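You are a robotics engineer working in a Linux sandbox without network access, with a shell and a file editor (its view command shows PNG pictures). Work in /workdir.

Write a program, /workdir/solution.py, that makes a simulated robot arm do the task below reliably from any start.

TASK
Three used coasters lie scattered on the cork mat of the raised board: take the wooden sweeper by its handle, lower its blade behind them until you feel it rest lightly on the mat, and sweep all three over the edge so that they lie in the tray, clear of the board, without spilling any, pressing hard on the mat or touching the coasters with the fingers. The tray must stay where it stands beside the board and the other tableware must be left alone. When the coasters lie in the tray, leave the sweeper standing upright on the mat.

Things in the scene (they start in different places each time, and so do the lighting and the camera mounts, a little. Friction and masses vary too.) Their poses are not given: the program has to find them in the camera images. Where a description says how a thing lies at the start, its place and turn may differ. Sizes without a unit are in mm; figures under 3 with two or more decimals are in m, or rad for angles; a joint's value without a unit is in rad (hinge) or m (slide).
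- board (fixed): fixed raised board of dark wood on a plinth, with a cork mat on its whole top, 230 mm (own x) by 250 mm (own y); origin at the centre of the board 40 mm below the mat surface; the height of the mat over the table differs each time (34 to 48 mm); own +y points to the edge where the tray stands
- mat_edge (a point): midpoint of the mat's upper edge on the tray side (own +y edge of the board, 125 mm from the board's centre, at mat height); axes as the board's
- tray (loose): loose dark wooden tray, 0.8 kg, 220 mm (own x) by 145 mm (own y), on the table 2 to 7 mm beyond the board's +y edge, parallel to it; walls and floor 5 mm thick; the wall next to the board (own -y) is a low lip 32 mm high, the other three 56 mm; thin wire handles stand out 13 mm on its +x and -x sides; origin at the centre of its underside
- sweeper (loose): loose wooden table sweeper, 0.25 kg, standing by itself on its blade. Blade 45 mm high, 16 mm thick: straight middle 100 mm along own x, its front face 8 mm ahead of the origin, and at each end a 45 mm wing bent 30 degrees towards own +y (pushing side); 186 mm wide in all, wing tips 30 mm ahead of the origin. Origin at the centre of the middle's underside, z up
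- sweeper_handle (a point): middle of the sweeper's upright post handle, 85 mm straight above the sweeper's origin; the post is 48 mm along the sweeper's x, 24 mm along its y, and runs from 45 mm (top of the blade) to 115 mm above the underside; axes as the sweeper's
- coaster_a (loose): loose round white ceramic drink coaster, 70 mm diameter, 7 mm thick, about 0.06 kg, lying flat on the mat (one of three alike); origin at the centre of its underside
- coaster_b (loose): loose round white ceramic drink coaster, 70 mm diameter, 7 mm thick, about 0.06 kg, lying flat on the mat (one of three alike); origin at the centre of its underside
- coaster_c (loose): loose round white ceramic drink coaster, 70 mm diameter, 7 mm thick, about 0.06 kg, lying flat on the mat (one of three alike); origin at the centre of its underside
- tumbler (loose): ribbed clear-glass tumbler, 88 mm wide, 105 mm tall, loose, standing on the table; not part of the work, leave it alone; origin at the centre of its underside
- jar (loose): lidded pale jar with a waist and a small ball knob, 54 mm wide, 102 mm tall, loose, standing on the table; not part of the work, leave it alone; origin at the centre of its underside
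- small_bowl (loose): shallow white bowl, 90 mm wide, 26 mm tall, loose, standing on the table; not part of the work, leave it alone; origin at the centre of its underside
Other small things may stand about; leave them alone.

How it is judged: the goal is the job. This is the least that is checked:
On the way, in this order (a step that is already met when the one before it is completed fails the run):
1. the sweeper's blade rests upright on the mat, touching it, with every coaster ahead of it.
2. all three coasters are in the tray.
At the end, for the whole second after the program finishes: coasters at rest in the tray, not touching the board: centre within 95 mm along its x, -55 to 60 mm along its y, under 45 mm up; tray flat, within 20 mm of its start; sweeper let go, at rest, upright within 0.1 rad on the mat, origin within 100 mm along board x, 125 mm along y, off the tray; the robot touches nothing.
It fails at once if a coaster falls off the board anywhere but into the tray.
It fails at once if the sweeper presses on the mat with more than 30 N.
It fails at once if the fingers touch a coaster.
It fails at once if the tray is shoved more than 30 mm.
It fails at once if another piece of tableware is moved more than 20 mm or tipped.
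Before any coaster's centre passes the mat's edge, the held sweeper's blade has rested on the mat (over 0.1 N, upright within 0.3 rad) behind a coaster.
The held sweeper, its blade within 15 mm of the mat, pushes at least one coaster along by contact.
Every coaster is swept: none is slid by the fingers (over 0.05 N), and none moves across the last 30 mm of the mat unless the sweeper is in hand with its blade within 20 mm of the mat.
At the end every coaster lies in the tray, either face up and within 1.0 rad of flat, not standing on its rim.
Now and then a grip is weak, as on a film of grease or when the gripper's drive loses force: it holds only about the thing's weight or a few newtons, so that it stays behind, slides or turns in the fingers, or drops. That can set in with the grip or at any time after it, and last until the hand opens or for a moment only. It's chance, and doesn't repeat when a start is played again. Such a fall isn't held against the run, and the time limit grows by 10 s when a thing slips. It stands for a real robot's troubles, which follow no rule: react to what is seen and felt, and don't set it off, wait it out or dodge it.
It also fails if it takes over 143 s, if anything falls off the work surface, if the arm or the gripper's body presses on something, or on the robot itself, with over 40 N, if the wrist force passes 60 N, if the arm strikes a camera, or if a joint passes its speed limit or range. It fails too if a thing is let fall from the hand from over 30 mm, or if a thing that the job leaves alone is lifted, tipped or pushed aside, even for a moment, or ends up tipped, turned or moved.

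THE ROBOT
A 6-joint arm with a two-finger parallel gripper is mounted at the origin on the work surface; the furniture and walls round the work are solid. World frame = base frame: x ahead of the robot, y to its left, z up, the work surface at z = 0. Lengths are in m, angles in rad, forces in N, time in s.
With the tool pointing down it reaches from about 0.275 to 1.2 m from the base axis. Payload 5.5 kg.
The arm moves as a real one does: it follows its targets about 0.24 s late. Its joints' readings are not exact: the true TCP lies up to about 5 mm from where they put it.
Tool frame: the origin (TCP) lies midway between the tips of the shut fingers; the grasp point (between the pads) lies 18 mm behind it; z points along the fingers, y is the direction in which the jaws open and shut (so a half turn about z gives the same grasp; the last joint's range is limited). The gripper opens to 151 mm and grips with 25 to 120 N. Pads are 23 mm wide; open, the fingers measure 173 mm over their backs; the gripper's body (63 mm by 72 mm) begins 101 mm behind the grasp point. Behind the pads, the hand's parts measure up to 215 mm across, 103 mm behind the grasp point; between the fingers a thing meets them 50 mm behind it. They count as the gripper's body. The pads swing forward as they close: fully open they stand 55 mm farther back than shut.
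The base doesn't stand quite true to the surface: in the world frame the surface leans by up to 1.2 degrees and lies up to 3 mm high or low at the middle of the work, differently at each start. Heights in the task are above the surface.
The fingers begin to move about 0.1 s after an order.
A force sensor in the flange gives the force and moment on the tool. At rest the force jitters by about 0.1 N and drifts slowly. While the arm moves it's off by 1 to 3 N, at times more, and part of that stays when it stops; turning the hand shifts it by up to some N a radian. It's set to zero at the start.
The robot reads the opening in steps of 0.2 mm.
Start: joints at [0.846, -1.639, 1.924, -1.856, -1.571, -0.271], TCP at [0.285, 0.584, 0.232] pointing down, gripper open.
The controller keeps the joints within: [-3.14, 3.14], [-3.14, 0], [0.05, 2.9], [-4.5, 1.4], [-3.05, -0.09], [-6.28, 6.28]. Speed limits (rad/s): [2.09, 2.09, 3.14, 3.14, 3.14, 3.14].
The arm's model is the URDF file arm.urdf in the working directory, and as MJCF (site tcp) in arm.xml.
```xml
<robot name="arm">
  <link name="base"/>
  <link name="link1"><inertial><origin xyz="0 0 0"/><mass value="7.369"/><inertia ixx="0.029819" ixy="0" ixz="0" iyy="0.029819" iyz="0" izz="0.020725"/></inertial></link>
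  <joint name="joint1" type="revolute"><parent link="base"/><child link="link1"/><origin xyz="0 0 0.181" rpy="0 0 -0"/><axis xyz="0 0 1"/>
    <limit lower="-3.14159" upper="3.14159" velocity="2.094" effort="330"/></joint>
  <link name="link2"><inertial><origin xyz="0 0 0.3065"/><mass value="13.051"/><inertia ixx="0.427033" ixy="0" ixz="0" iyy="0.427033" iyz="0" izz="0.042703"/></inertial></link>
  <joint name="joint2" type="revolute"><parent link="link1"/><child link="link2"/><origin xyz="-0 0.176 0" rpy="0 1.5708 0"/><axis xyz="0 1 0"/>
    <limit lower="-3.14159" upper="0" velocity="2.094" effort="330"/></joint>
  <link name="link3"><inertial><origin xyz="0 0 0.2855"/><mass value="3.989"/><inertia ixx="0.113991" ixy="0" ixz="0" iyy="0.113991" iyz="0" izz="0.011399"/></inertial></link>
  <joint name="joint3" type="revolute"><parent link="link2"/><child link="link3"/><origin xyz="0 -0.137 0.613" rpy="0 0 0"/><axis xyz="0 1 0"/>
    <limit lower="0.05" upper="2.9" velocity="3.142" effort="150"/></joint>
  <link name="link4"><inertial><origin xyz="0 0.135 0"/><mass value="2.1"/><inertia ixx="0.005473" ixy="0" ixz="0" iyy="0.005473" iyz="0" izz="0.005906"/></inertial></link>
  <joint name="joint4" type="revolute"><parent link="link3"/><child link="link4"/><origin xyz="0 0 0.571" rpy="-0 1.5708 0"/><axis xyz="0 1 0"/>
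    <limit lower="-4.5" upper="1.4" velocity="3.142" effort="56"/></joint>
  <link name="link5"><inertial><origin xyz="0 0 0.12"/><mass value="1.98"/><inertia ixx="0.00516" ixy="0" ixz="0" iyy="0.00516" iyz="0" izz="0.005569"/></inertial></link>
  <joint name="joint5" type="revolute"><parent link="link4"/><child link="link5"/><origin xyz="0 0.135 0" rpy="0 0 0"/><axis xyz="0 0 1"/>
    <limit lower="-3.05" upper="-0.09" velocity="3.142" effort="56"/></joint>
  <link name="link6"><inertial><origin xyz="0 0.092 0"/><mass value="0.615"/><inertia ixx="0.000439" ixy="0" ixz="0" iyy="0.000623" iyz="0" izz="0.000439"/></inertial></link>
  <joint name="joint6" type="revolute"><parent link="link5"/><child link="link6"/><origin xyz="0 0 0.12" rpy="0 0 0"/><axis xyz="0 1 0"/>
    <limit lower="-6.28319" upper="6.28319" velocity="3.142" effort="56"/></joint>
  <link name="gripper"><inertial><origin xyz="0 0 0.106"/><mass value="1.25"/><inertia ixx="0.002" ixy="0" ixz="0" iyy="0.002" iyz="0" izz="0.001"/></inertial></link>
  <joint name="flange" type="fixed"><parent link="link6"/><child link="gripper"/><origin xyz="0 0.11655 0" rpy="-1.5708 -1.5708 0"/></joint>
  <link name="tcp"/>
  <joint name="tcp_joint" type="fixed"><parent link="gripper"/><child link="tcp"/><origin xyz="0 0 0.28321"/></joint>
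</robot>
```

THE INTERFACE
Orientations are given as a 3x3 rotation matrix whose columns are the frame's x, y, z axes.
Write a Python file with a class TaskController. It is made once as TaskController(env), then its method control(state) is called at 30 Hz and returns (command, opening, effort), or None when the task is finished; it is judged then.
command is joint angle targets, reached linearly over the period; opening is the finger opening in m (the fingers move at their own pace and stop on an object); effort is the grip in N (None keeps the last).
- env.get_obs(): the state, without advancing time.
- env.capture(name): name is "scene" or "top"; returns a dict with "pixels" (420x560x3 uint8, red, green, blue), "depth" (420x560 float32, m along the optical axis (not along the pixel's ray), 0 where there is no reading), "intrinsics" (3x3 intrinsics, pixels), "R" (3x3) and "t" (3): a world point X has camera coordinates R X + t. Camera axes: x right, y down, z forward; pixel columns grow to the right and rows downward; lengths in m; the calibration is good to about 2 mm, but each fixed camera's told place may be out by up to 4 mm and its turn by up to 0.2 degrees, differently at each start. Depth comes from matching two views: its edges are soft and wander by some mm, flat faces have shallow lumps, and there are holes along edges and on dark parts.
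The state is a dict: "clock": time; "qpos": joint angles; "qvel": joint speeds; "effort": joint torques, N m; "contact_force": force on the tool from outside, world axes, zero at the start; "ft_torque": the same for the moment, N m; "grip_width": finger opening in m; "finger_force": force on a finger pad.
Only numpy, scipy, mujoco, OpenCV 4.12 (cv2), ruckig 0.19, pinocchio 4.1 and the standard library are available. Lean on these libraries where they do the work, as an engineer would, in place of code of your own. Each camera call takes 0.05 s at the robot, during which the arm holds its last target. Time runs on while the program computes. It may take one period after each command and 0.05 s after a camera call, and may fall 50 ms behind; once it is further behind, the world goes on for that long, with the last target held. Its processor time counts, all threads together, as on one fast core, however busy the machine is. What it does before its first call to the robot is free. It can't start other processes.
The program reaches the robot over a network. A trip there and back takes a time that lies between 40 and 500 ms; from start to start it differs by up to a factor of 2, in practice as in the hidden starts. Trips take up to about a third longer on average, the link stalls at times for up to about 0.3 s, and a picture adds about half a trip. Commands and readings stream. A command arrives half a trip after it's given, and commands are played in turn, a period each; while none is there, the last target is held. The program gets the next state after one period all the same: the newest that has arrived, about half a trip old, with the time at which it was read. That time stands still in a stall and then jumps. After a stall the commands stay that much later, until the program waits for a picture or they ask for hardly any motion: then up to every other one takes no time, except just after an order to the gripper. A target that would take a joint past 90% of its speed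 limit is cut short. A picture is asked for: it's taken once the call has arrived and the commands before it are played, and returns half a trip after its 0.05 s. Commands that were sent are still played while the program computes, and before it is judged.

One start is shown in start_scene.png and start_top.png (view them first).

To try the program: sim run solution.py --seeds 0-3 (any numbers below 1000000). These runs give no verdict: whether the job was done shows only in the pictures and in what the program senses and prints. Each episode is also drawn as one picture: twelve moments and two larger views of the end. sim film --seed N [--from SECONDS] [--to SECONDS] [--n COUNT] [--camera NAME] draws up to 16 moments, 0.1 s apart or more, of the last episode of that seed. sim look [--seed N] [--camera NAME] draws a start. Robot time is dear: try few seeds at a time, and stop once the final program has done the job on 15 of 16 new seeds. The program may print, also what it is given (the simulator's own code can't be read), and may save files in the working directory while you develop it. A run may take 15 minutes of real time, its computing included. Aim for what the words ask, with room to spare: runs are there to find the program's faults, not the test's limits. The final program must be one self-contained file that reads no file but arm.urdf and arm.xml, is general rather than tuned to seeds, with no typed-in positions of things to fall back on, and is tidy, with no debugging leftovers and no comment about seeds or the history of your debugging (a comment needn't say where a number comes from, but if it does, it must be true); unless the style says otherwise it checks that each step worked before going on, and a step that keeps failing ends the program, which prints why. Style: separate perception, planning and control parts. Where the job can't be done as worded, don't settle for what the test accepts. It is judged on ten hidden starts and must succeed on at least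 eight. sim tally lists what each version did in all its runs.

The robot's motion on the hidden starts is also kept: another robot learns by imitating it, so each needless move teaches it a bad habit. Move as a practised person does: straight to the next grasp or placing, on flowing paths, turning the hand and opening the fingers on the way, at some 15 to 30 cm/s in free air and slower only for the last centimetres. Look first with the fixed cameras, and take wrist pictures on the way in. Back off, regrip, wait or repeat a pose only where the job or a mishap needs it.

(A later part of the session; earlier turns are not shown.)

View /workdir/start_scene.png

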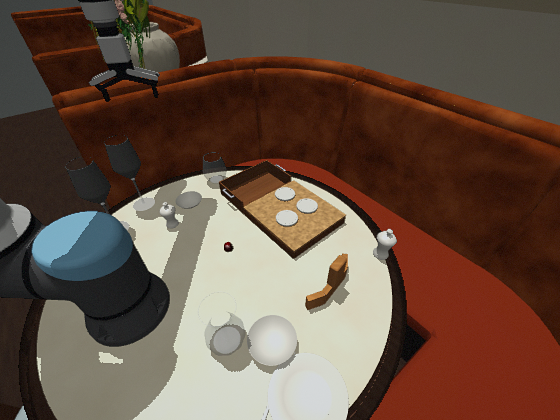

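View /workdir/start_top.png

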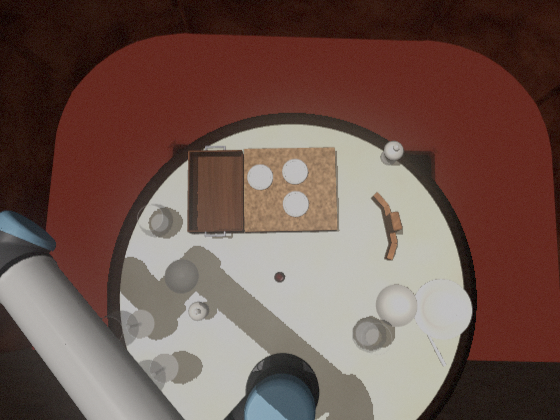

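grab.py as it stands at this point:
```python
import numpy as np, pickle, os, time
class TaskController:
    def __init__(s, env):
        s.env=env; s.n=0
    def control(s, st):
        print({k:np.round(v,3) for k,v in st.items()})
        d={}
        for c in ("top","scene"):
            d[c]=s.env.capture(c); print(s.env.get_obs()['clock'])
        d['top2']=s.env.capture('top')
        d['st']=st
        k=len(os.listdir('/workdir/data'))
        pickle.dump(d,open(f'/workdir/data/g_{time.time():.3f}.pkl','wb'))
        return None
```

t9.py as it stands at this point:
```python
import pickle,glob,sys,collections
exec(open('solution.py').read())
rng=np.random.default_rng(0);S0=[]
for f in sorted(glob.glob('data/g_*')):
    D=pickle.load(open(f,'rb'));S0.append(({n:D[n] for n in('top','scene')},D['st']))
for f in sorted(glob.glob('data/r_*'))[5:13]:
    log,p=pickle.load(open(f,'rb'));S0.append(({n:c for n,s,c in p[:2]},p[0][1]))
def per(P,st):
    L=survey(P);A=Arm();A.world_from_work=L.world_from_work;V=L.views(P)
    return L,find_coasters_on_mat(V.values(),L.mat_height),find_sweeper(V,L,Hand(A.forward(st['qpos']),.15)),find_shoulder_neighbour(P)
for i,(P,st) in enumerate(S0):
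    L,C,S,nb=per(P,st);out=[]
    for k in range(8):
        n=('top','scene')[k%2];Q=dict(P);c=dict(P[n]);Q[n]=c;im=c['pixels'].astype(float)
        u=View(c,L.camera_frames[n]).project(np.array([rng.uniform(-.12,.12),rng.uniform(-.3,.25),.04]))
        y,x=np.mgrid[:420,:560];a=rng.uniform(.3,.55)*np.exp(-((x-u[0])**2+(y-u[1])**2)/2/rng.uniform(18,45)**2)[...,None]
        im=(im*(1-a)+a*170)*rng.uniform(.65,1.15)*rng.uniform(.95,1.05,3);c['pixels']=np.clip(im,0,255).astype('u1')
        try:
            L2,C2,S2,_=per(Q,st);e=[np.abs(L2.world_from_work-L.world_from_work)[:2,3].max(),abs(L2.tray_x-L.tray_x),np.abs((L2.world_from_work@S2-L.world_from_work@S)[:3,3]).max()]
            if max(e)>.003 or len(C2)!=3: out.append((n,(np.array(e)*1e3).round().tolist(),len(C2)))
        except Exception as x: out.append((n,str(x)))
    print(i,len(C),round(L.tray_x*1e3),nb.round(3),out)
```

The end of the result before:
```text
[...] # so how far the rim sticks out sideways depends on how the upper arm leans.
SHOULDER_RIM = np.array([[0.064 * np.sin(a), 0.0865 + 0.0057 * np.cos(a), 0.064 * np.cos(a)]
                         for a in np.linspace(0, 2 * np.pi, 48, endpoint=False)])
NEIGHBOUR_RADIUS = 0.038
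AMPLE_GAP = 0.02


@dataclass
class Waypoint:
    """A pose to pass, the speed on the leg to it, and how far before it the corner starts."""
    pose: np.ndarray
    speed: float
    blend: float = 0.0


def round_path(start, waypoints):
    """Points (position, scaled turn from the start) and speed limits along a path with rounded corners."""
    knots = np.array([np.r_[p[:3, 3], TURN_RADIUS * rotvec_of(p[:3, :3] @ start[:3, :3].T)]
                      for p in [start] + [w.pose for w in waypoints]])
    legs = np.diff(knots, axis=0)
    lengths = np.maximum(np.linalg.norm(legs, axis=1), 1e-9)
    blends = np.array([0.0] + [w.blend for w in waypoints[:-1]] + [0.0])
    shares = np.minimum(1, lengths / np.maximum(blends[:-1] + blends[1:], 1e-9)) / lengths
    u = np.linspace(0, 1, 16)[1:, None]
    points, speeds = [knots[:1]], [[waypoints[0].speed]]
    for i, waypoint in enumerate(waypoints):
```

```bash
cd /workdir; grep -n "print\|DBG" solution.py; sim run solution.py --seeds 100-115 | tee final.txt | grep -v drawn; grep drawn final.txt | head -2
```

```text
893:                print(f"{self.robot.state['clock']:.1f} s: {mishap}")
1054:            print(f"stopped: {failure}")
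seed 100: ran (25.07 s, 0.3 s of it while the program computed)
  peaks (forces smoothed over 0.04 s; joint_speed as a share of its limit): {'wrist_N': 9.27, 'joint_speed': 0.24}
seed 101: ran (26.76 s, 0.29 s of it while the program computed)
  peaks (forces smoothed over 0.04 s; joint_speed as a share of its limit): {'wrist_N': 11.66, 'joint_speed': 0.23}
seed 102: ran (23.07 s, 0.25 s of it while the program computed)
  peaks (forces smoothed over 0.04 s; joint_speed as a share of its limit): {'wrist_N': 8.28, 'joint_speed': 0.23}
seed 103: ran (28.47 s, 0.3 s of it while the program computed)
  peaks (forces smoothed over 0.04 s; joint_speed as a share of its limit): {'wrist_N': 7.08, 'joint_speed': 0.25}
seed 104: ran (24.99 s, 0.28 s of it while the program computed)
  peaks (forces smoothed over 0.04 s; joint_speed as a share of its limit): {'wrist_N': 8.25, 'joint_speed': 0.24}
seed 105: ran (25.63 s, 0.38 s of it while the program computed)
  peaks (forces smoothed over 0.04 s; joint_speed as a share of its limit): {'wrist_N': 10.03, 'joint_speed': 0.25}
seed 106: ran (26.65 s, 0.34 s of it while the program computed)
  peaks (forces smoothed over 0.04 s; joint_speed as a share of its limit): {'wrist_N': 13.87, 'joint_speed': 0.25}
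seed 107: ran (26.52 s, 0.4 s of it while the program computed)
  peaks (forces smoothed over 0.04 s; joint_speed as a share of its limit): {'wrist_N': 9.51, 'joint_speed': 0.23}
seed 108: ran (25.87 s, 0.55 s of it while the program computed)
  peaks (forces smoothed over 0.04 s; joint_speed as a share of its limit): {'wrist_N': 10.84, 'joint_speed': 0.24}
seed 109: ran (22.88 s, 0.33 s of it while the program computed)
  peaks (forces smoothed over 0.04 s; joint_speed as a share of its limit): {'wrist_N': 9.75, 'joint_speed': 0.23}
seed 110: ran (24.29 s, 0.28 s of it while the program computed)
  peaks (forces smoothed over 0.04 s; joint_speed as a share of its limit): {'wrist_N': 8.24, 'joint_speed': 0.25}
seed 111: ran (25.0 s, 0.51 s of it while the program computed)
  peaks (forces smoothed over 0.04 s; joint_speed as a share of its limit): {'wrist_N': 10.72, 'joint_speed': 0.23}
seed 112: ran (22.66 s, 0.25 s of it while the program computed)
  peaks (forces smoothed over 0.04 s; joint_speed as a share of its limit): {'wrist_N': 7.73, 'joint_speed': 0.25}
seed 113: ran (24.8 s, 0.27 s of it while the program computed)
  peaks (forces smoothed over 0.04 s; joint_speed as a share of its limit): {'wrist_N': 11.47, 'joint_speed': 0.24}
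seed 114: ran (27.78 s, 0.39 s of it while the program computed)
  peaks (forces smoothed over 0.04 s; joint_speed as a share of its limit): {'wrist_N': 8.33, 'joint_speed': 0.25}
seed 115: ran (22.17 s, 0.32 s of it while the program computed)
  peaks (forces smoothed over 0.04 s; joint_speed as a share of its limit): {'wrist_N': 5.34, 'joint_speed': 0.23}
16 run
seed 100 drawn, picture: /workdir/pics/film_54_100.png
seed 101 drawn, picture: /workdir/pics/film_54_101.png
```

```bash
cd /workdir; python3 - <<'E'
import cv2,numpy as np
r=[]
for s in range(100,116):
    im=cv2.imread(f'pics/film_54_{s}.png');t=np.hstack([im[790:1000,130:450],im[820:1030,780:1060]]);cv2.putText(t,str(s),(4,18),0,.6,(0,255,0),2);r.append(t)
for k in(0,1):cv2.imwrite(f'pics/e{k}.png',cv2.resize(np.vstack([np.hstack(r[8*k+2*i:8*k+2*i+2]) for i in range(4)]),None,fx=1.6,fy=1.6,interpolation=cv2.INTER_CUBIC))
E
```

View /workdir/pics/e0.png

View /workdir/pics/e1.png

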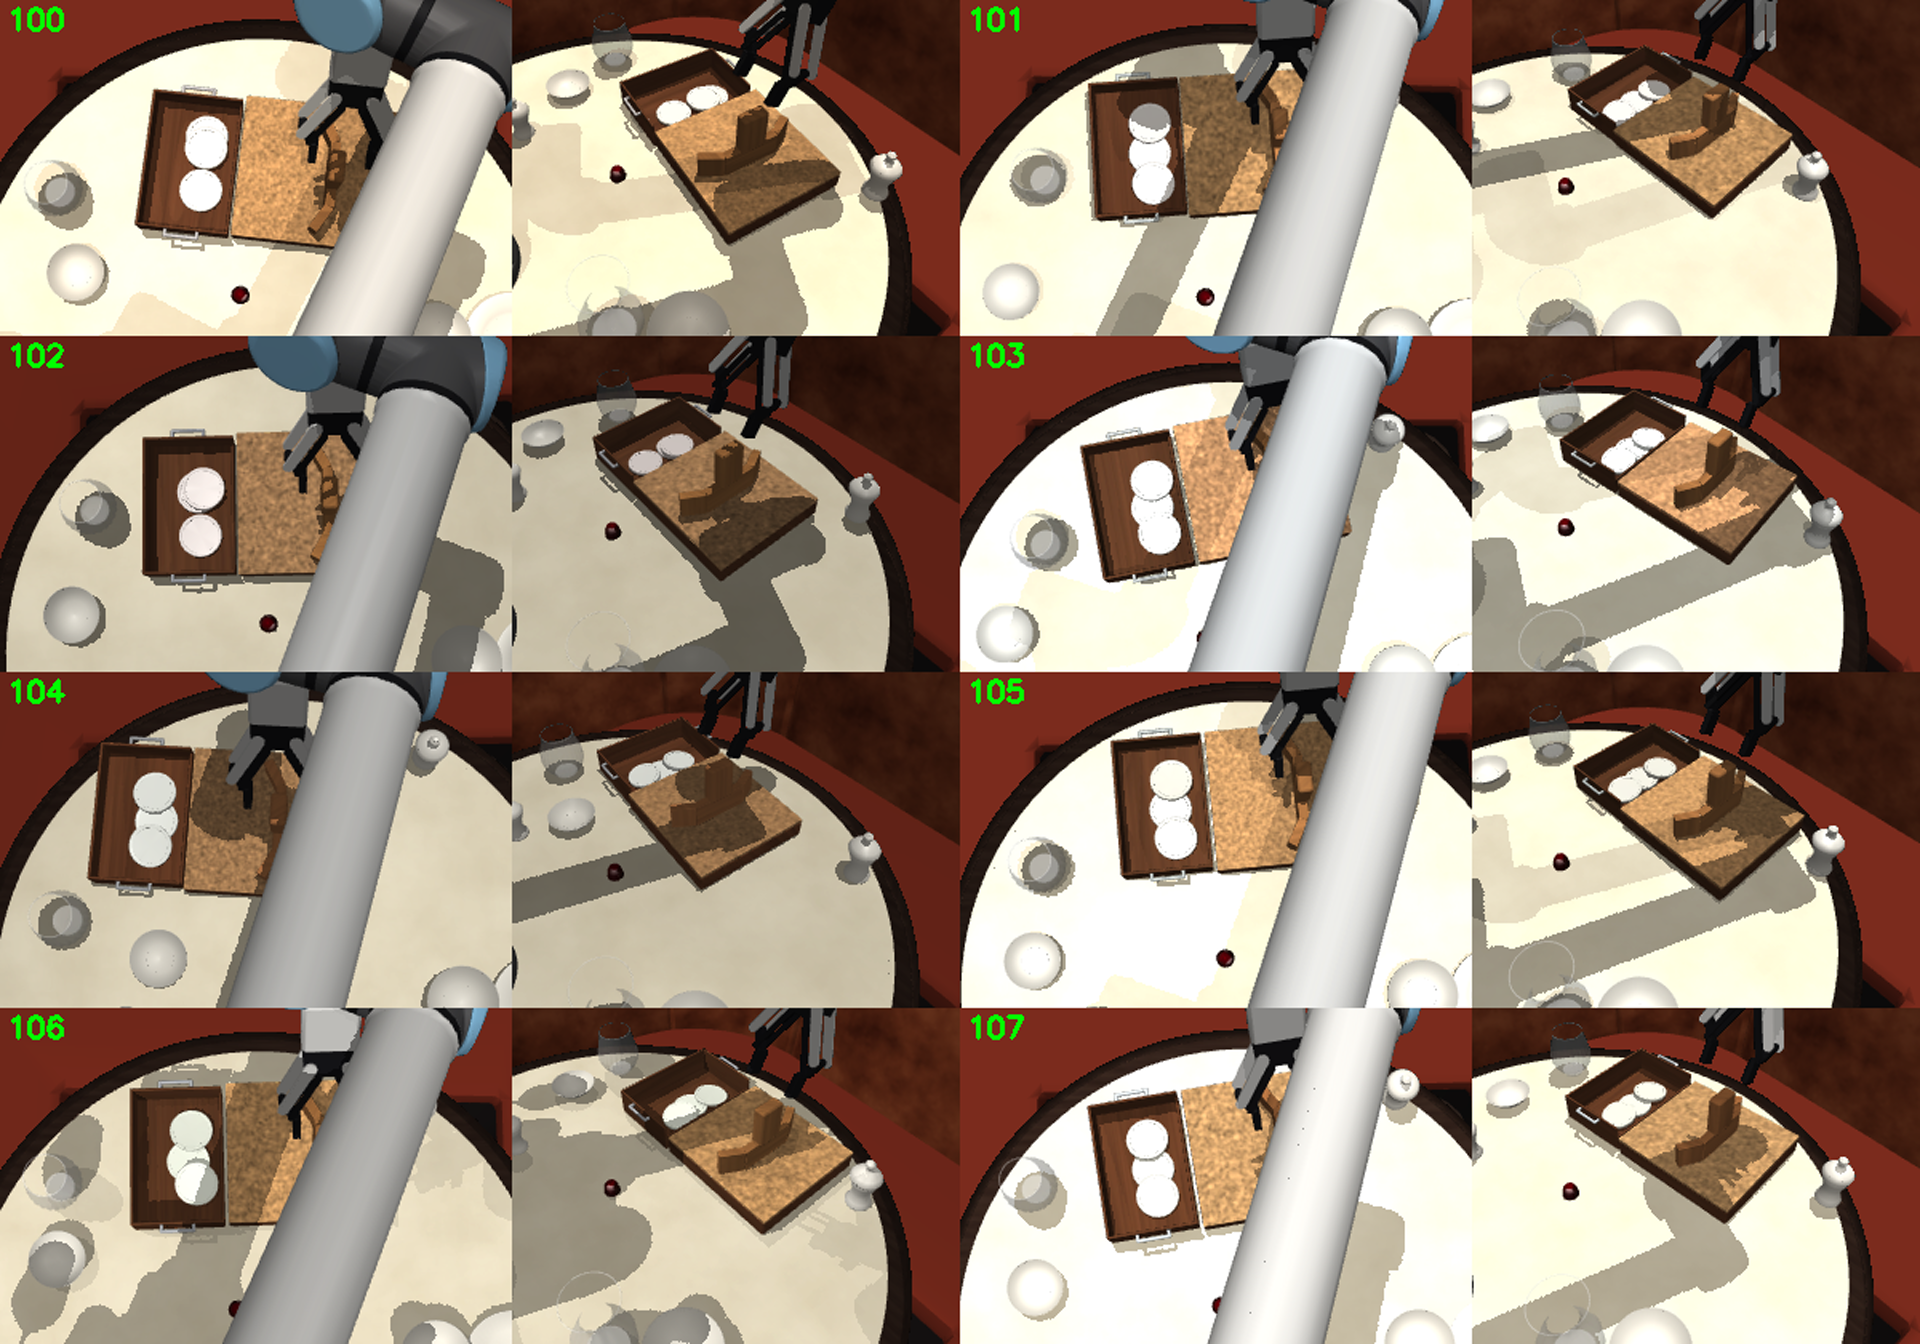

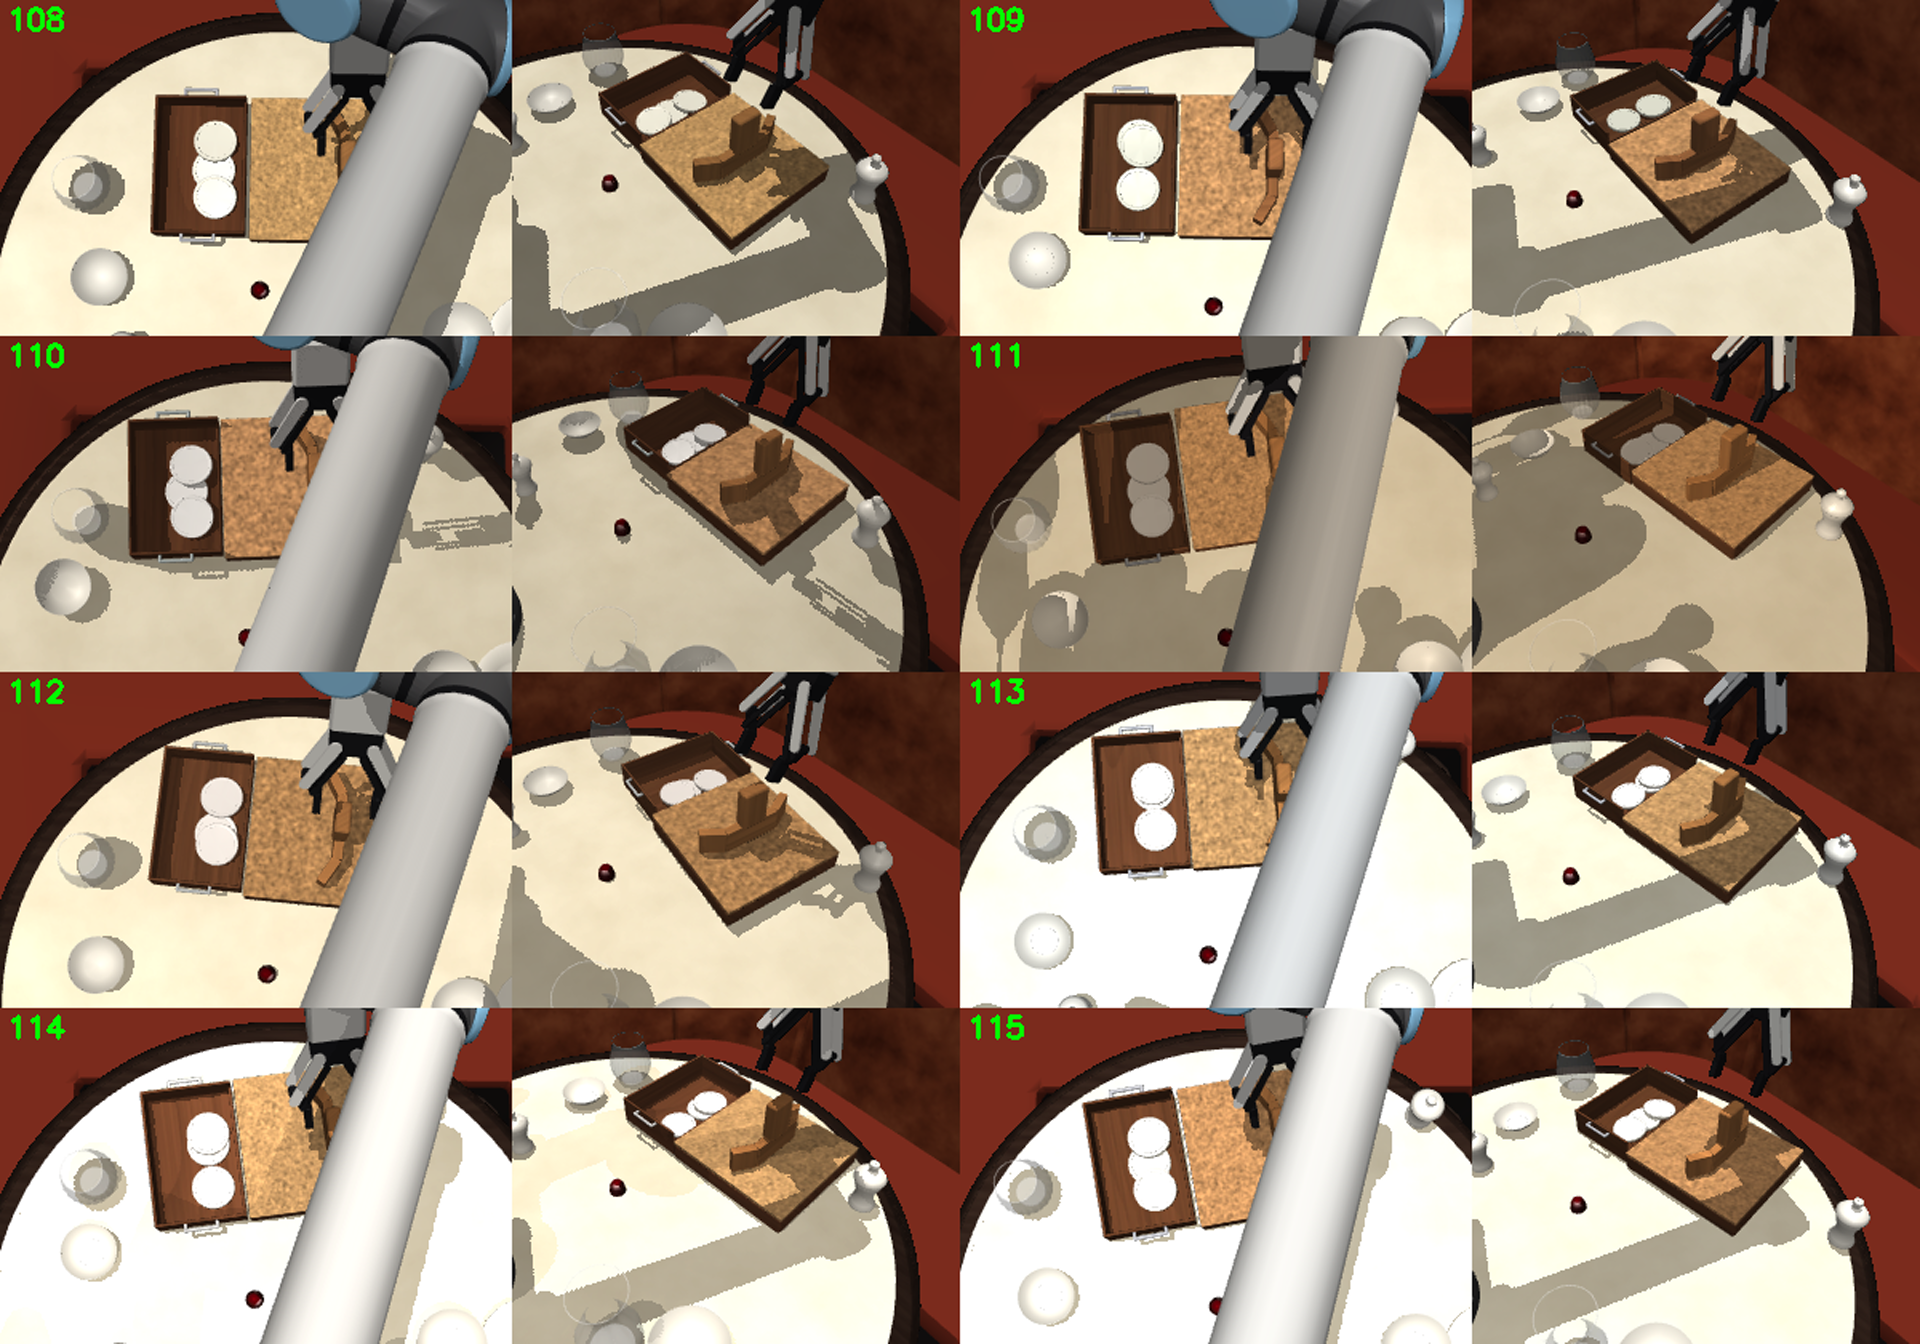

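```bash
cd /workdir; sim run grab.py --seeds 110,111 | grep "^seed"; cat > t13.py <<'E'
exec(open('t9.py').read().split('for i,(P,st)')[0])
for P,st in S0[8:10]:
    L,C,S,nb=per(P,st);V=L.views(P)
    for n in V:
        t=V[n].hsv[(abs(V[n].height)<.004)&(np.linalg.norm(V[n].points[...,:2],axis=2)<.35)]
        print(n,[np.percentile(V[n].plan_view(c-.02,c+.02,L.mat_height+.007)[0].reshape(-1,3),[50,95],axis=0)[:,1:].astype(int).tolist() for c in C],'cork sat',L.cork_saturations[n],'table',np.percentile(t,[50,90],axis=0).astype(int).tolist())
E
python3 t13.py; sim tally | tail -8
```

View /workdir/pics/film_54_106.png

```text
seed 110: ran (3.25 s)
seed 111: ran (3.03 s)
top [[[20, 220], [21, 222]], [[20, 219], [21, 221]], [[24, 168], [26, 218]]] cork sat 101.0 table [[20, 34, 211], [21, 40, 216]]
scene [[[23, 227], [24, 228]], [[23, 227], [24, 228]], [[28, 173], [29, 229]]] cork sat 133.0 table [[23, 41, 219], [24, 49, 222]]
top [[[9, 197], [10, 199]], [[9, 198], [10, 200]], [[9, 198], [10, 199]]] cork sat 102.0 table [[22, 31, 194], [23, 37, 197]]
scene [[[5, 218], [6, 219]], [[5, 220], [6, 222]], [[5, 222], [6, 223]]] cork sat 125.0 table [[23, 32, 221], [24, 39, 226]]
version 14, inj_tray.py: 1 runs, on seeds 15; peak wrist force 9 N, highest fall 10 mm, largest shift of a thing to be left alone 0 mm
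version 15, inj_front.py: 1 runs, on seeds 16; peak wrist force 9 N, highest fall 9 mm, largest shift of a thing to be left alone 0 mm
version 16, inj_land.py: 1 runs, on seeds 12; peak wrist force 46 N, highest fall 11 mm, largest shift of a thing to be left alone 0 mm
version 17, inj_slow.py: 1 runs, on seeds 16; peak wrist force 10 N, highest fall 6 mm, largest shift of a thing to be left alone 0 mm
version 18, inj_land.py: 1 runs, on seeds 12; peak wrist force 23 N, highest fall 15 mm, largest shift of a thing to be left alone 0 mm
version 19, inj_ret.py: 1 runs, on seeds 15; peak wrist force 15 N, highest fall 15 mm, largest shift of a thing to be left alone 0 mm
version 20, inj_slow.py: 1 runs, on seeds 10; peak wrist force 9 N, highest fall 5 mm, largest shift of a thing to be left alone 0 mm
version 21, solution.py as it stands: 16 runs, on seeds 100-115; peak wrist force 14 N, highest fall 12 mm, largest shift of a thing to be left alone 0 mm
```

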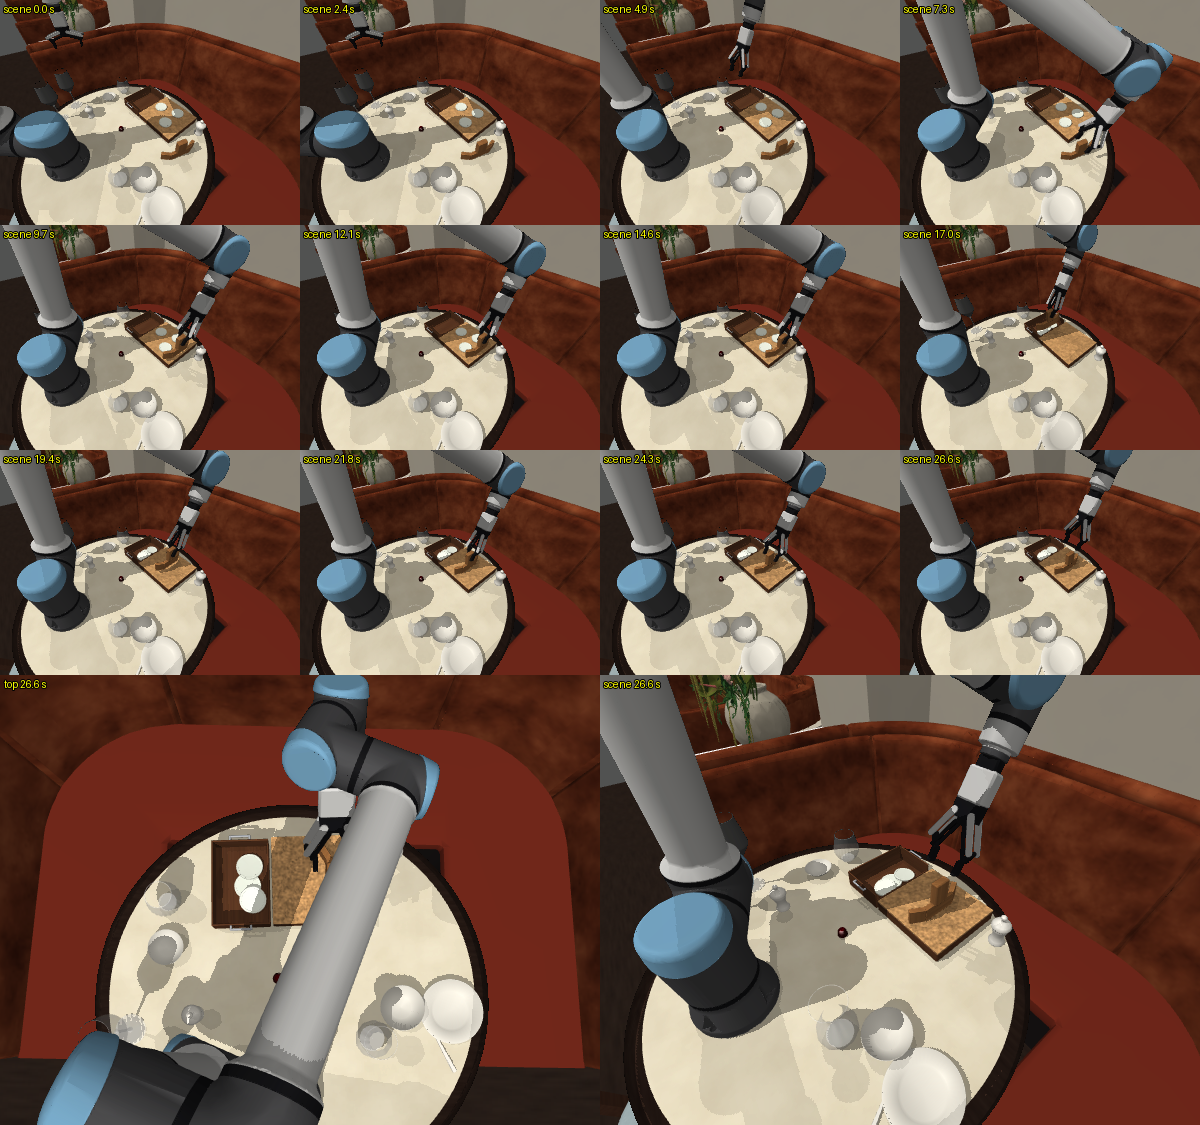

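```bash
cd /workdir; sim tally | cut -c1-260; mkdir -p dev; for f in *.py *.sh final.txt; do [ $f = solution.py ] || mv $f dev/; done; mv data dev/; ls; grep -n -i "seed\|debug\|open(" solution.py
```

```text
versions 1-9: 29 runs
version 10, inj_back.py: 1 runs, on seeds 4; peak wrist force 15 N, highest fall 11 mm, largest shift of a thing to be left alone 0 mm
version 11, inj_tray.py: 1 runs, on seeds 15; peak wrist force 18 N, highest fall 10 mm, largest shift of a thing to be left alone 0 mm
version 12, inj_front.py: 1 runs, on seeds 16; peak wrist force 1 N, highest fall 0 mm, largest shift of a thing to be left alone 0 mm
version 13, inj_mid.py: 1 runs, on seeds 14; peak wrist force 8 N, highest fall 9 mm, largest shift of a thing to be left alone 0 mm
version 14, inj_tray.py: 1 runs, on seeds 15; peak wrist force 9 N, highest fall 10 mm, largest shift of a thing to be left alone 0 mm
version 15, inj_front.py: 1 runs, on seeds 16; peak wrist force 9 N, highest fall 9 mm, largest shift of a thing to be left alone 0 mm
version 16, inj_land.py: 1 runs, on seeds 12; peak wrist force 46 N, highest fall 11 mm, largest shift of a thing to be left alone 0 mm
version 17, inj_slow.py: 1 runs, on seeds 16; peak wrist force 10 N, highest fall 6 mm, largest shift of a thing to be left alone 0 mm
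version 18, inj_land.py: 1 runs, on seeds 12; peak wrist force 23 N, highest fall 15 mm, largest shift of a thing to be left alone 0 mm
version 19, inj_ret.py: 1 runs, on seeds 15; peak wrist force 15 N, highest fall 15 mm, largest shift of a thing to be left alone 0 mm
version 20, inj_slow.py: 1 runs, on seeds 10; peak wrist force 9 N, highest fall 5 mm, largest shift of a thing to be left alone 0 mm
version 21, solution.py as it stands: 16 runs, on seeds 100-115; peak wrist force 14 N, highest fall 12 mm, largest shift of a thing to be left alone 0 mm
arm.urdf
arm.xml
dev
pics
solution.py
start_scene.png
start_top.png
```

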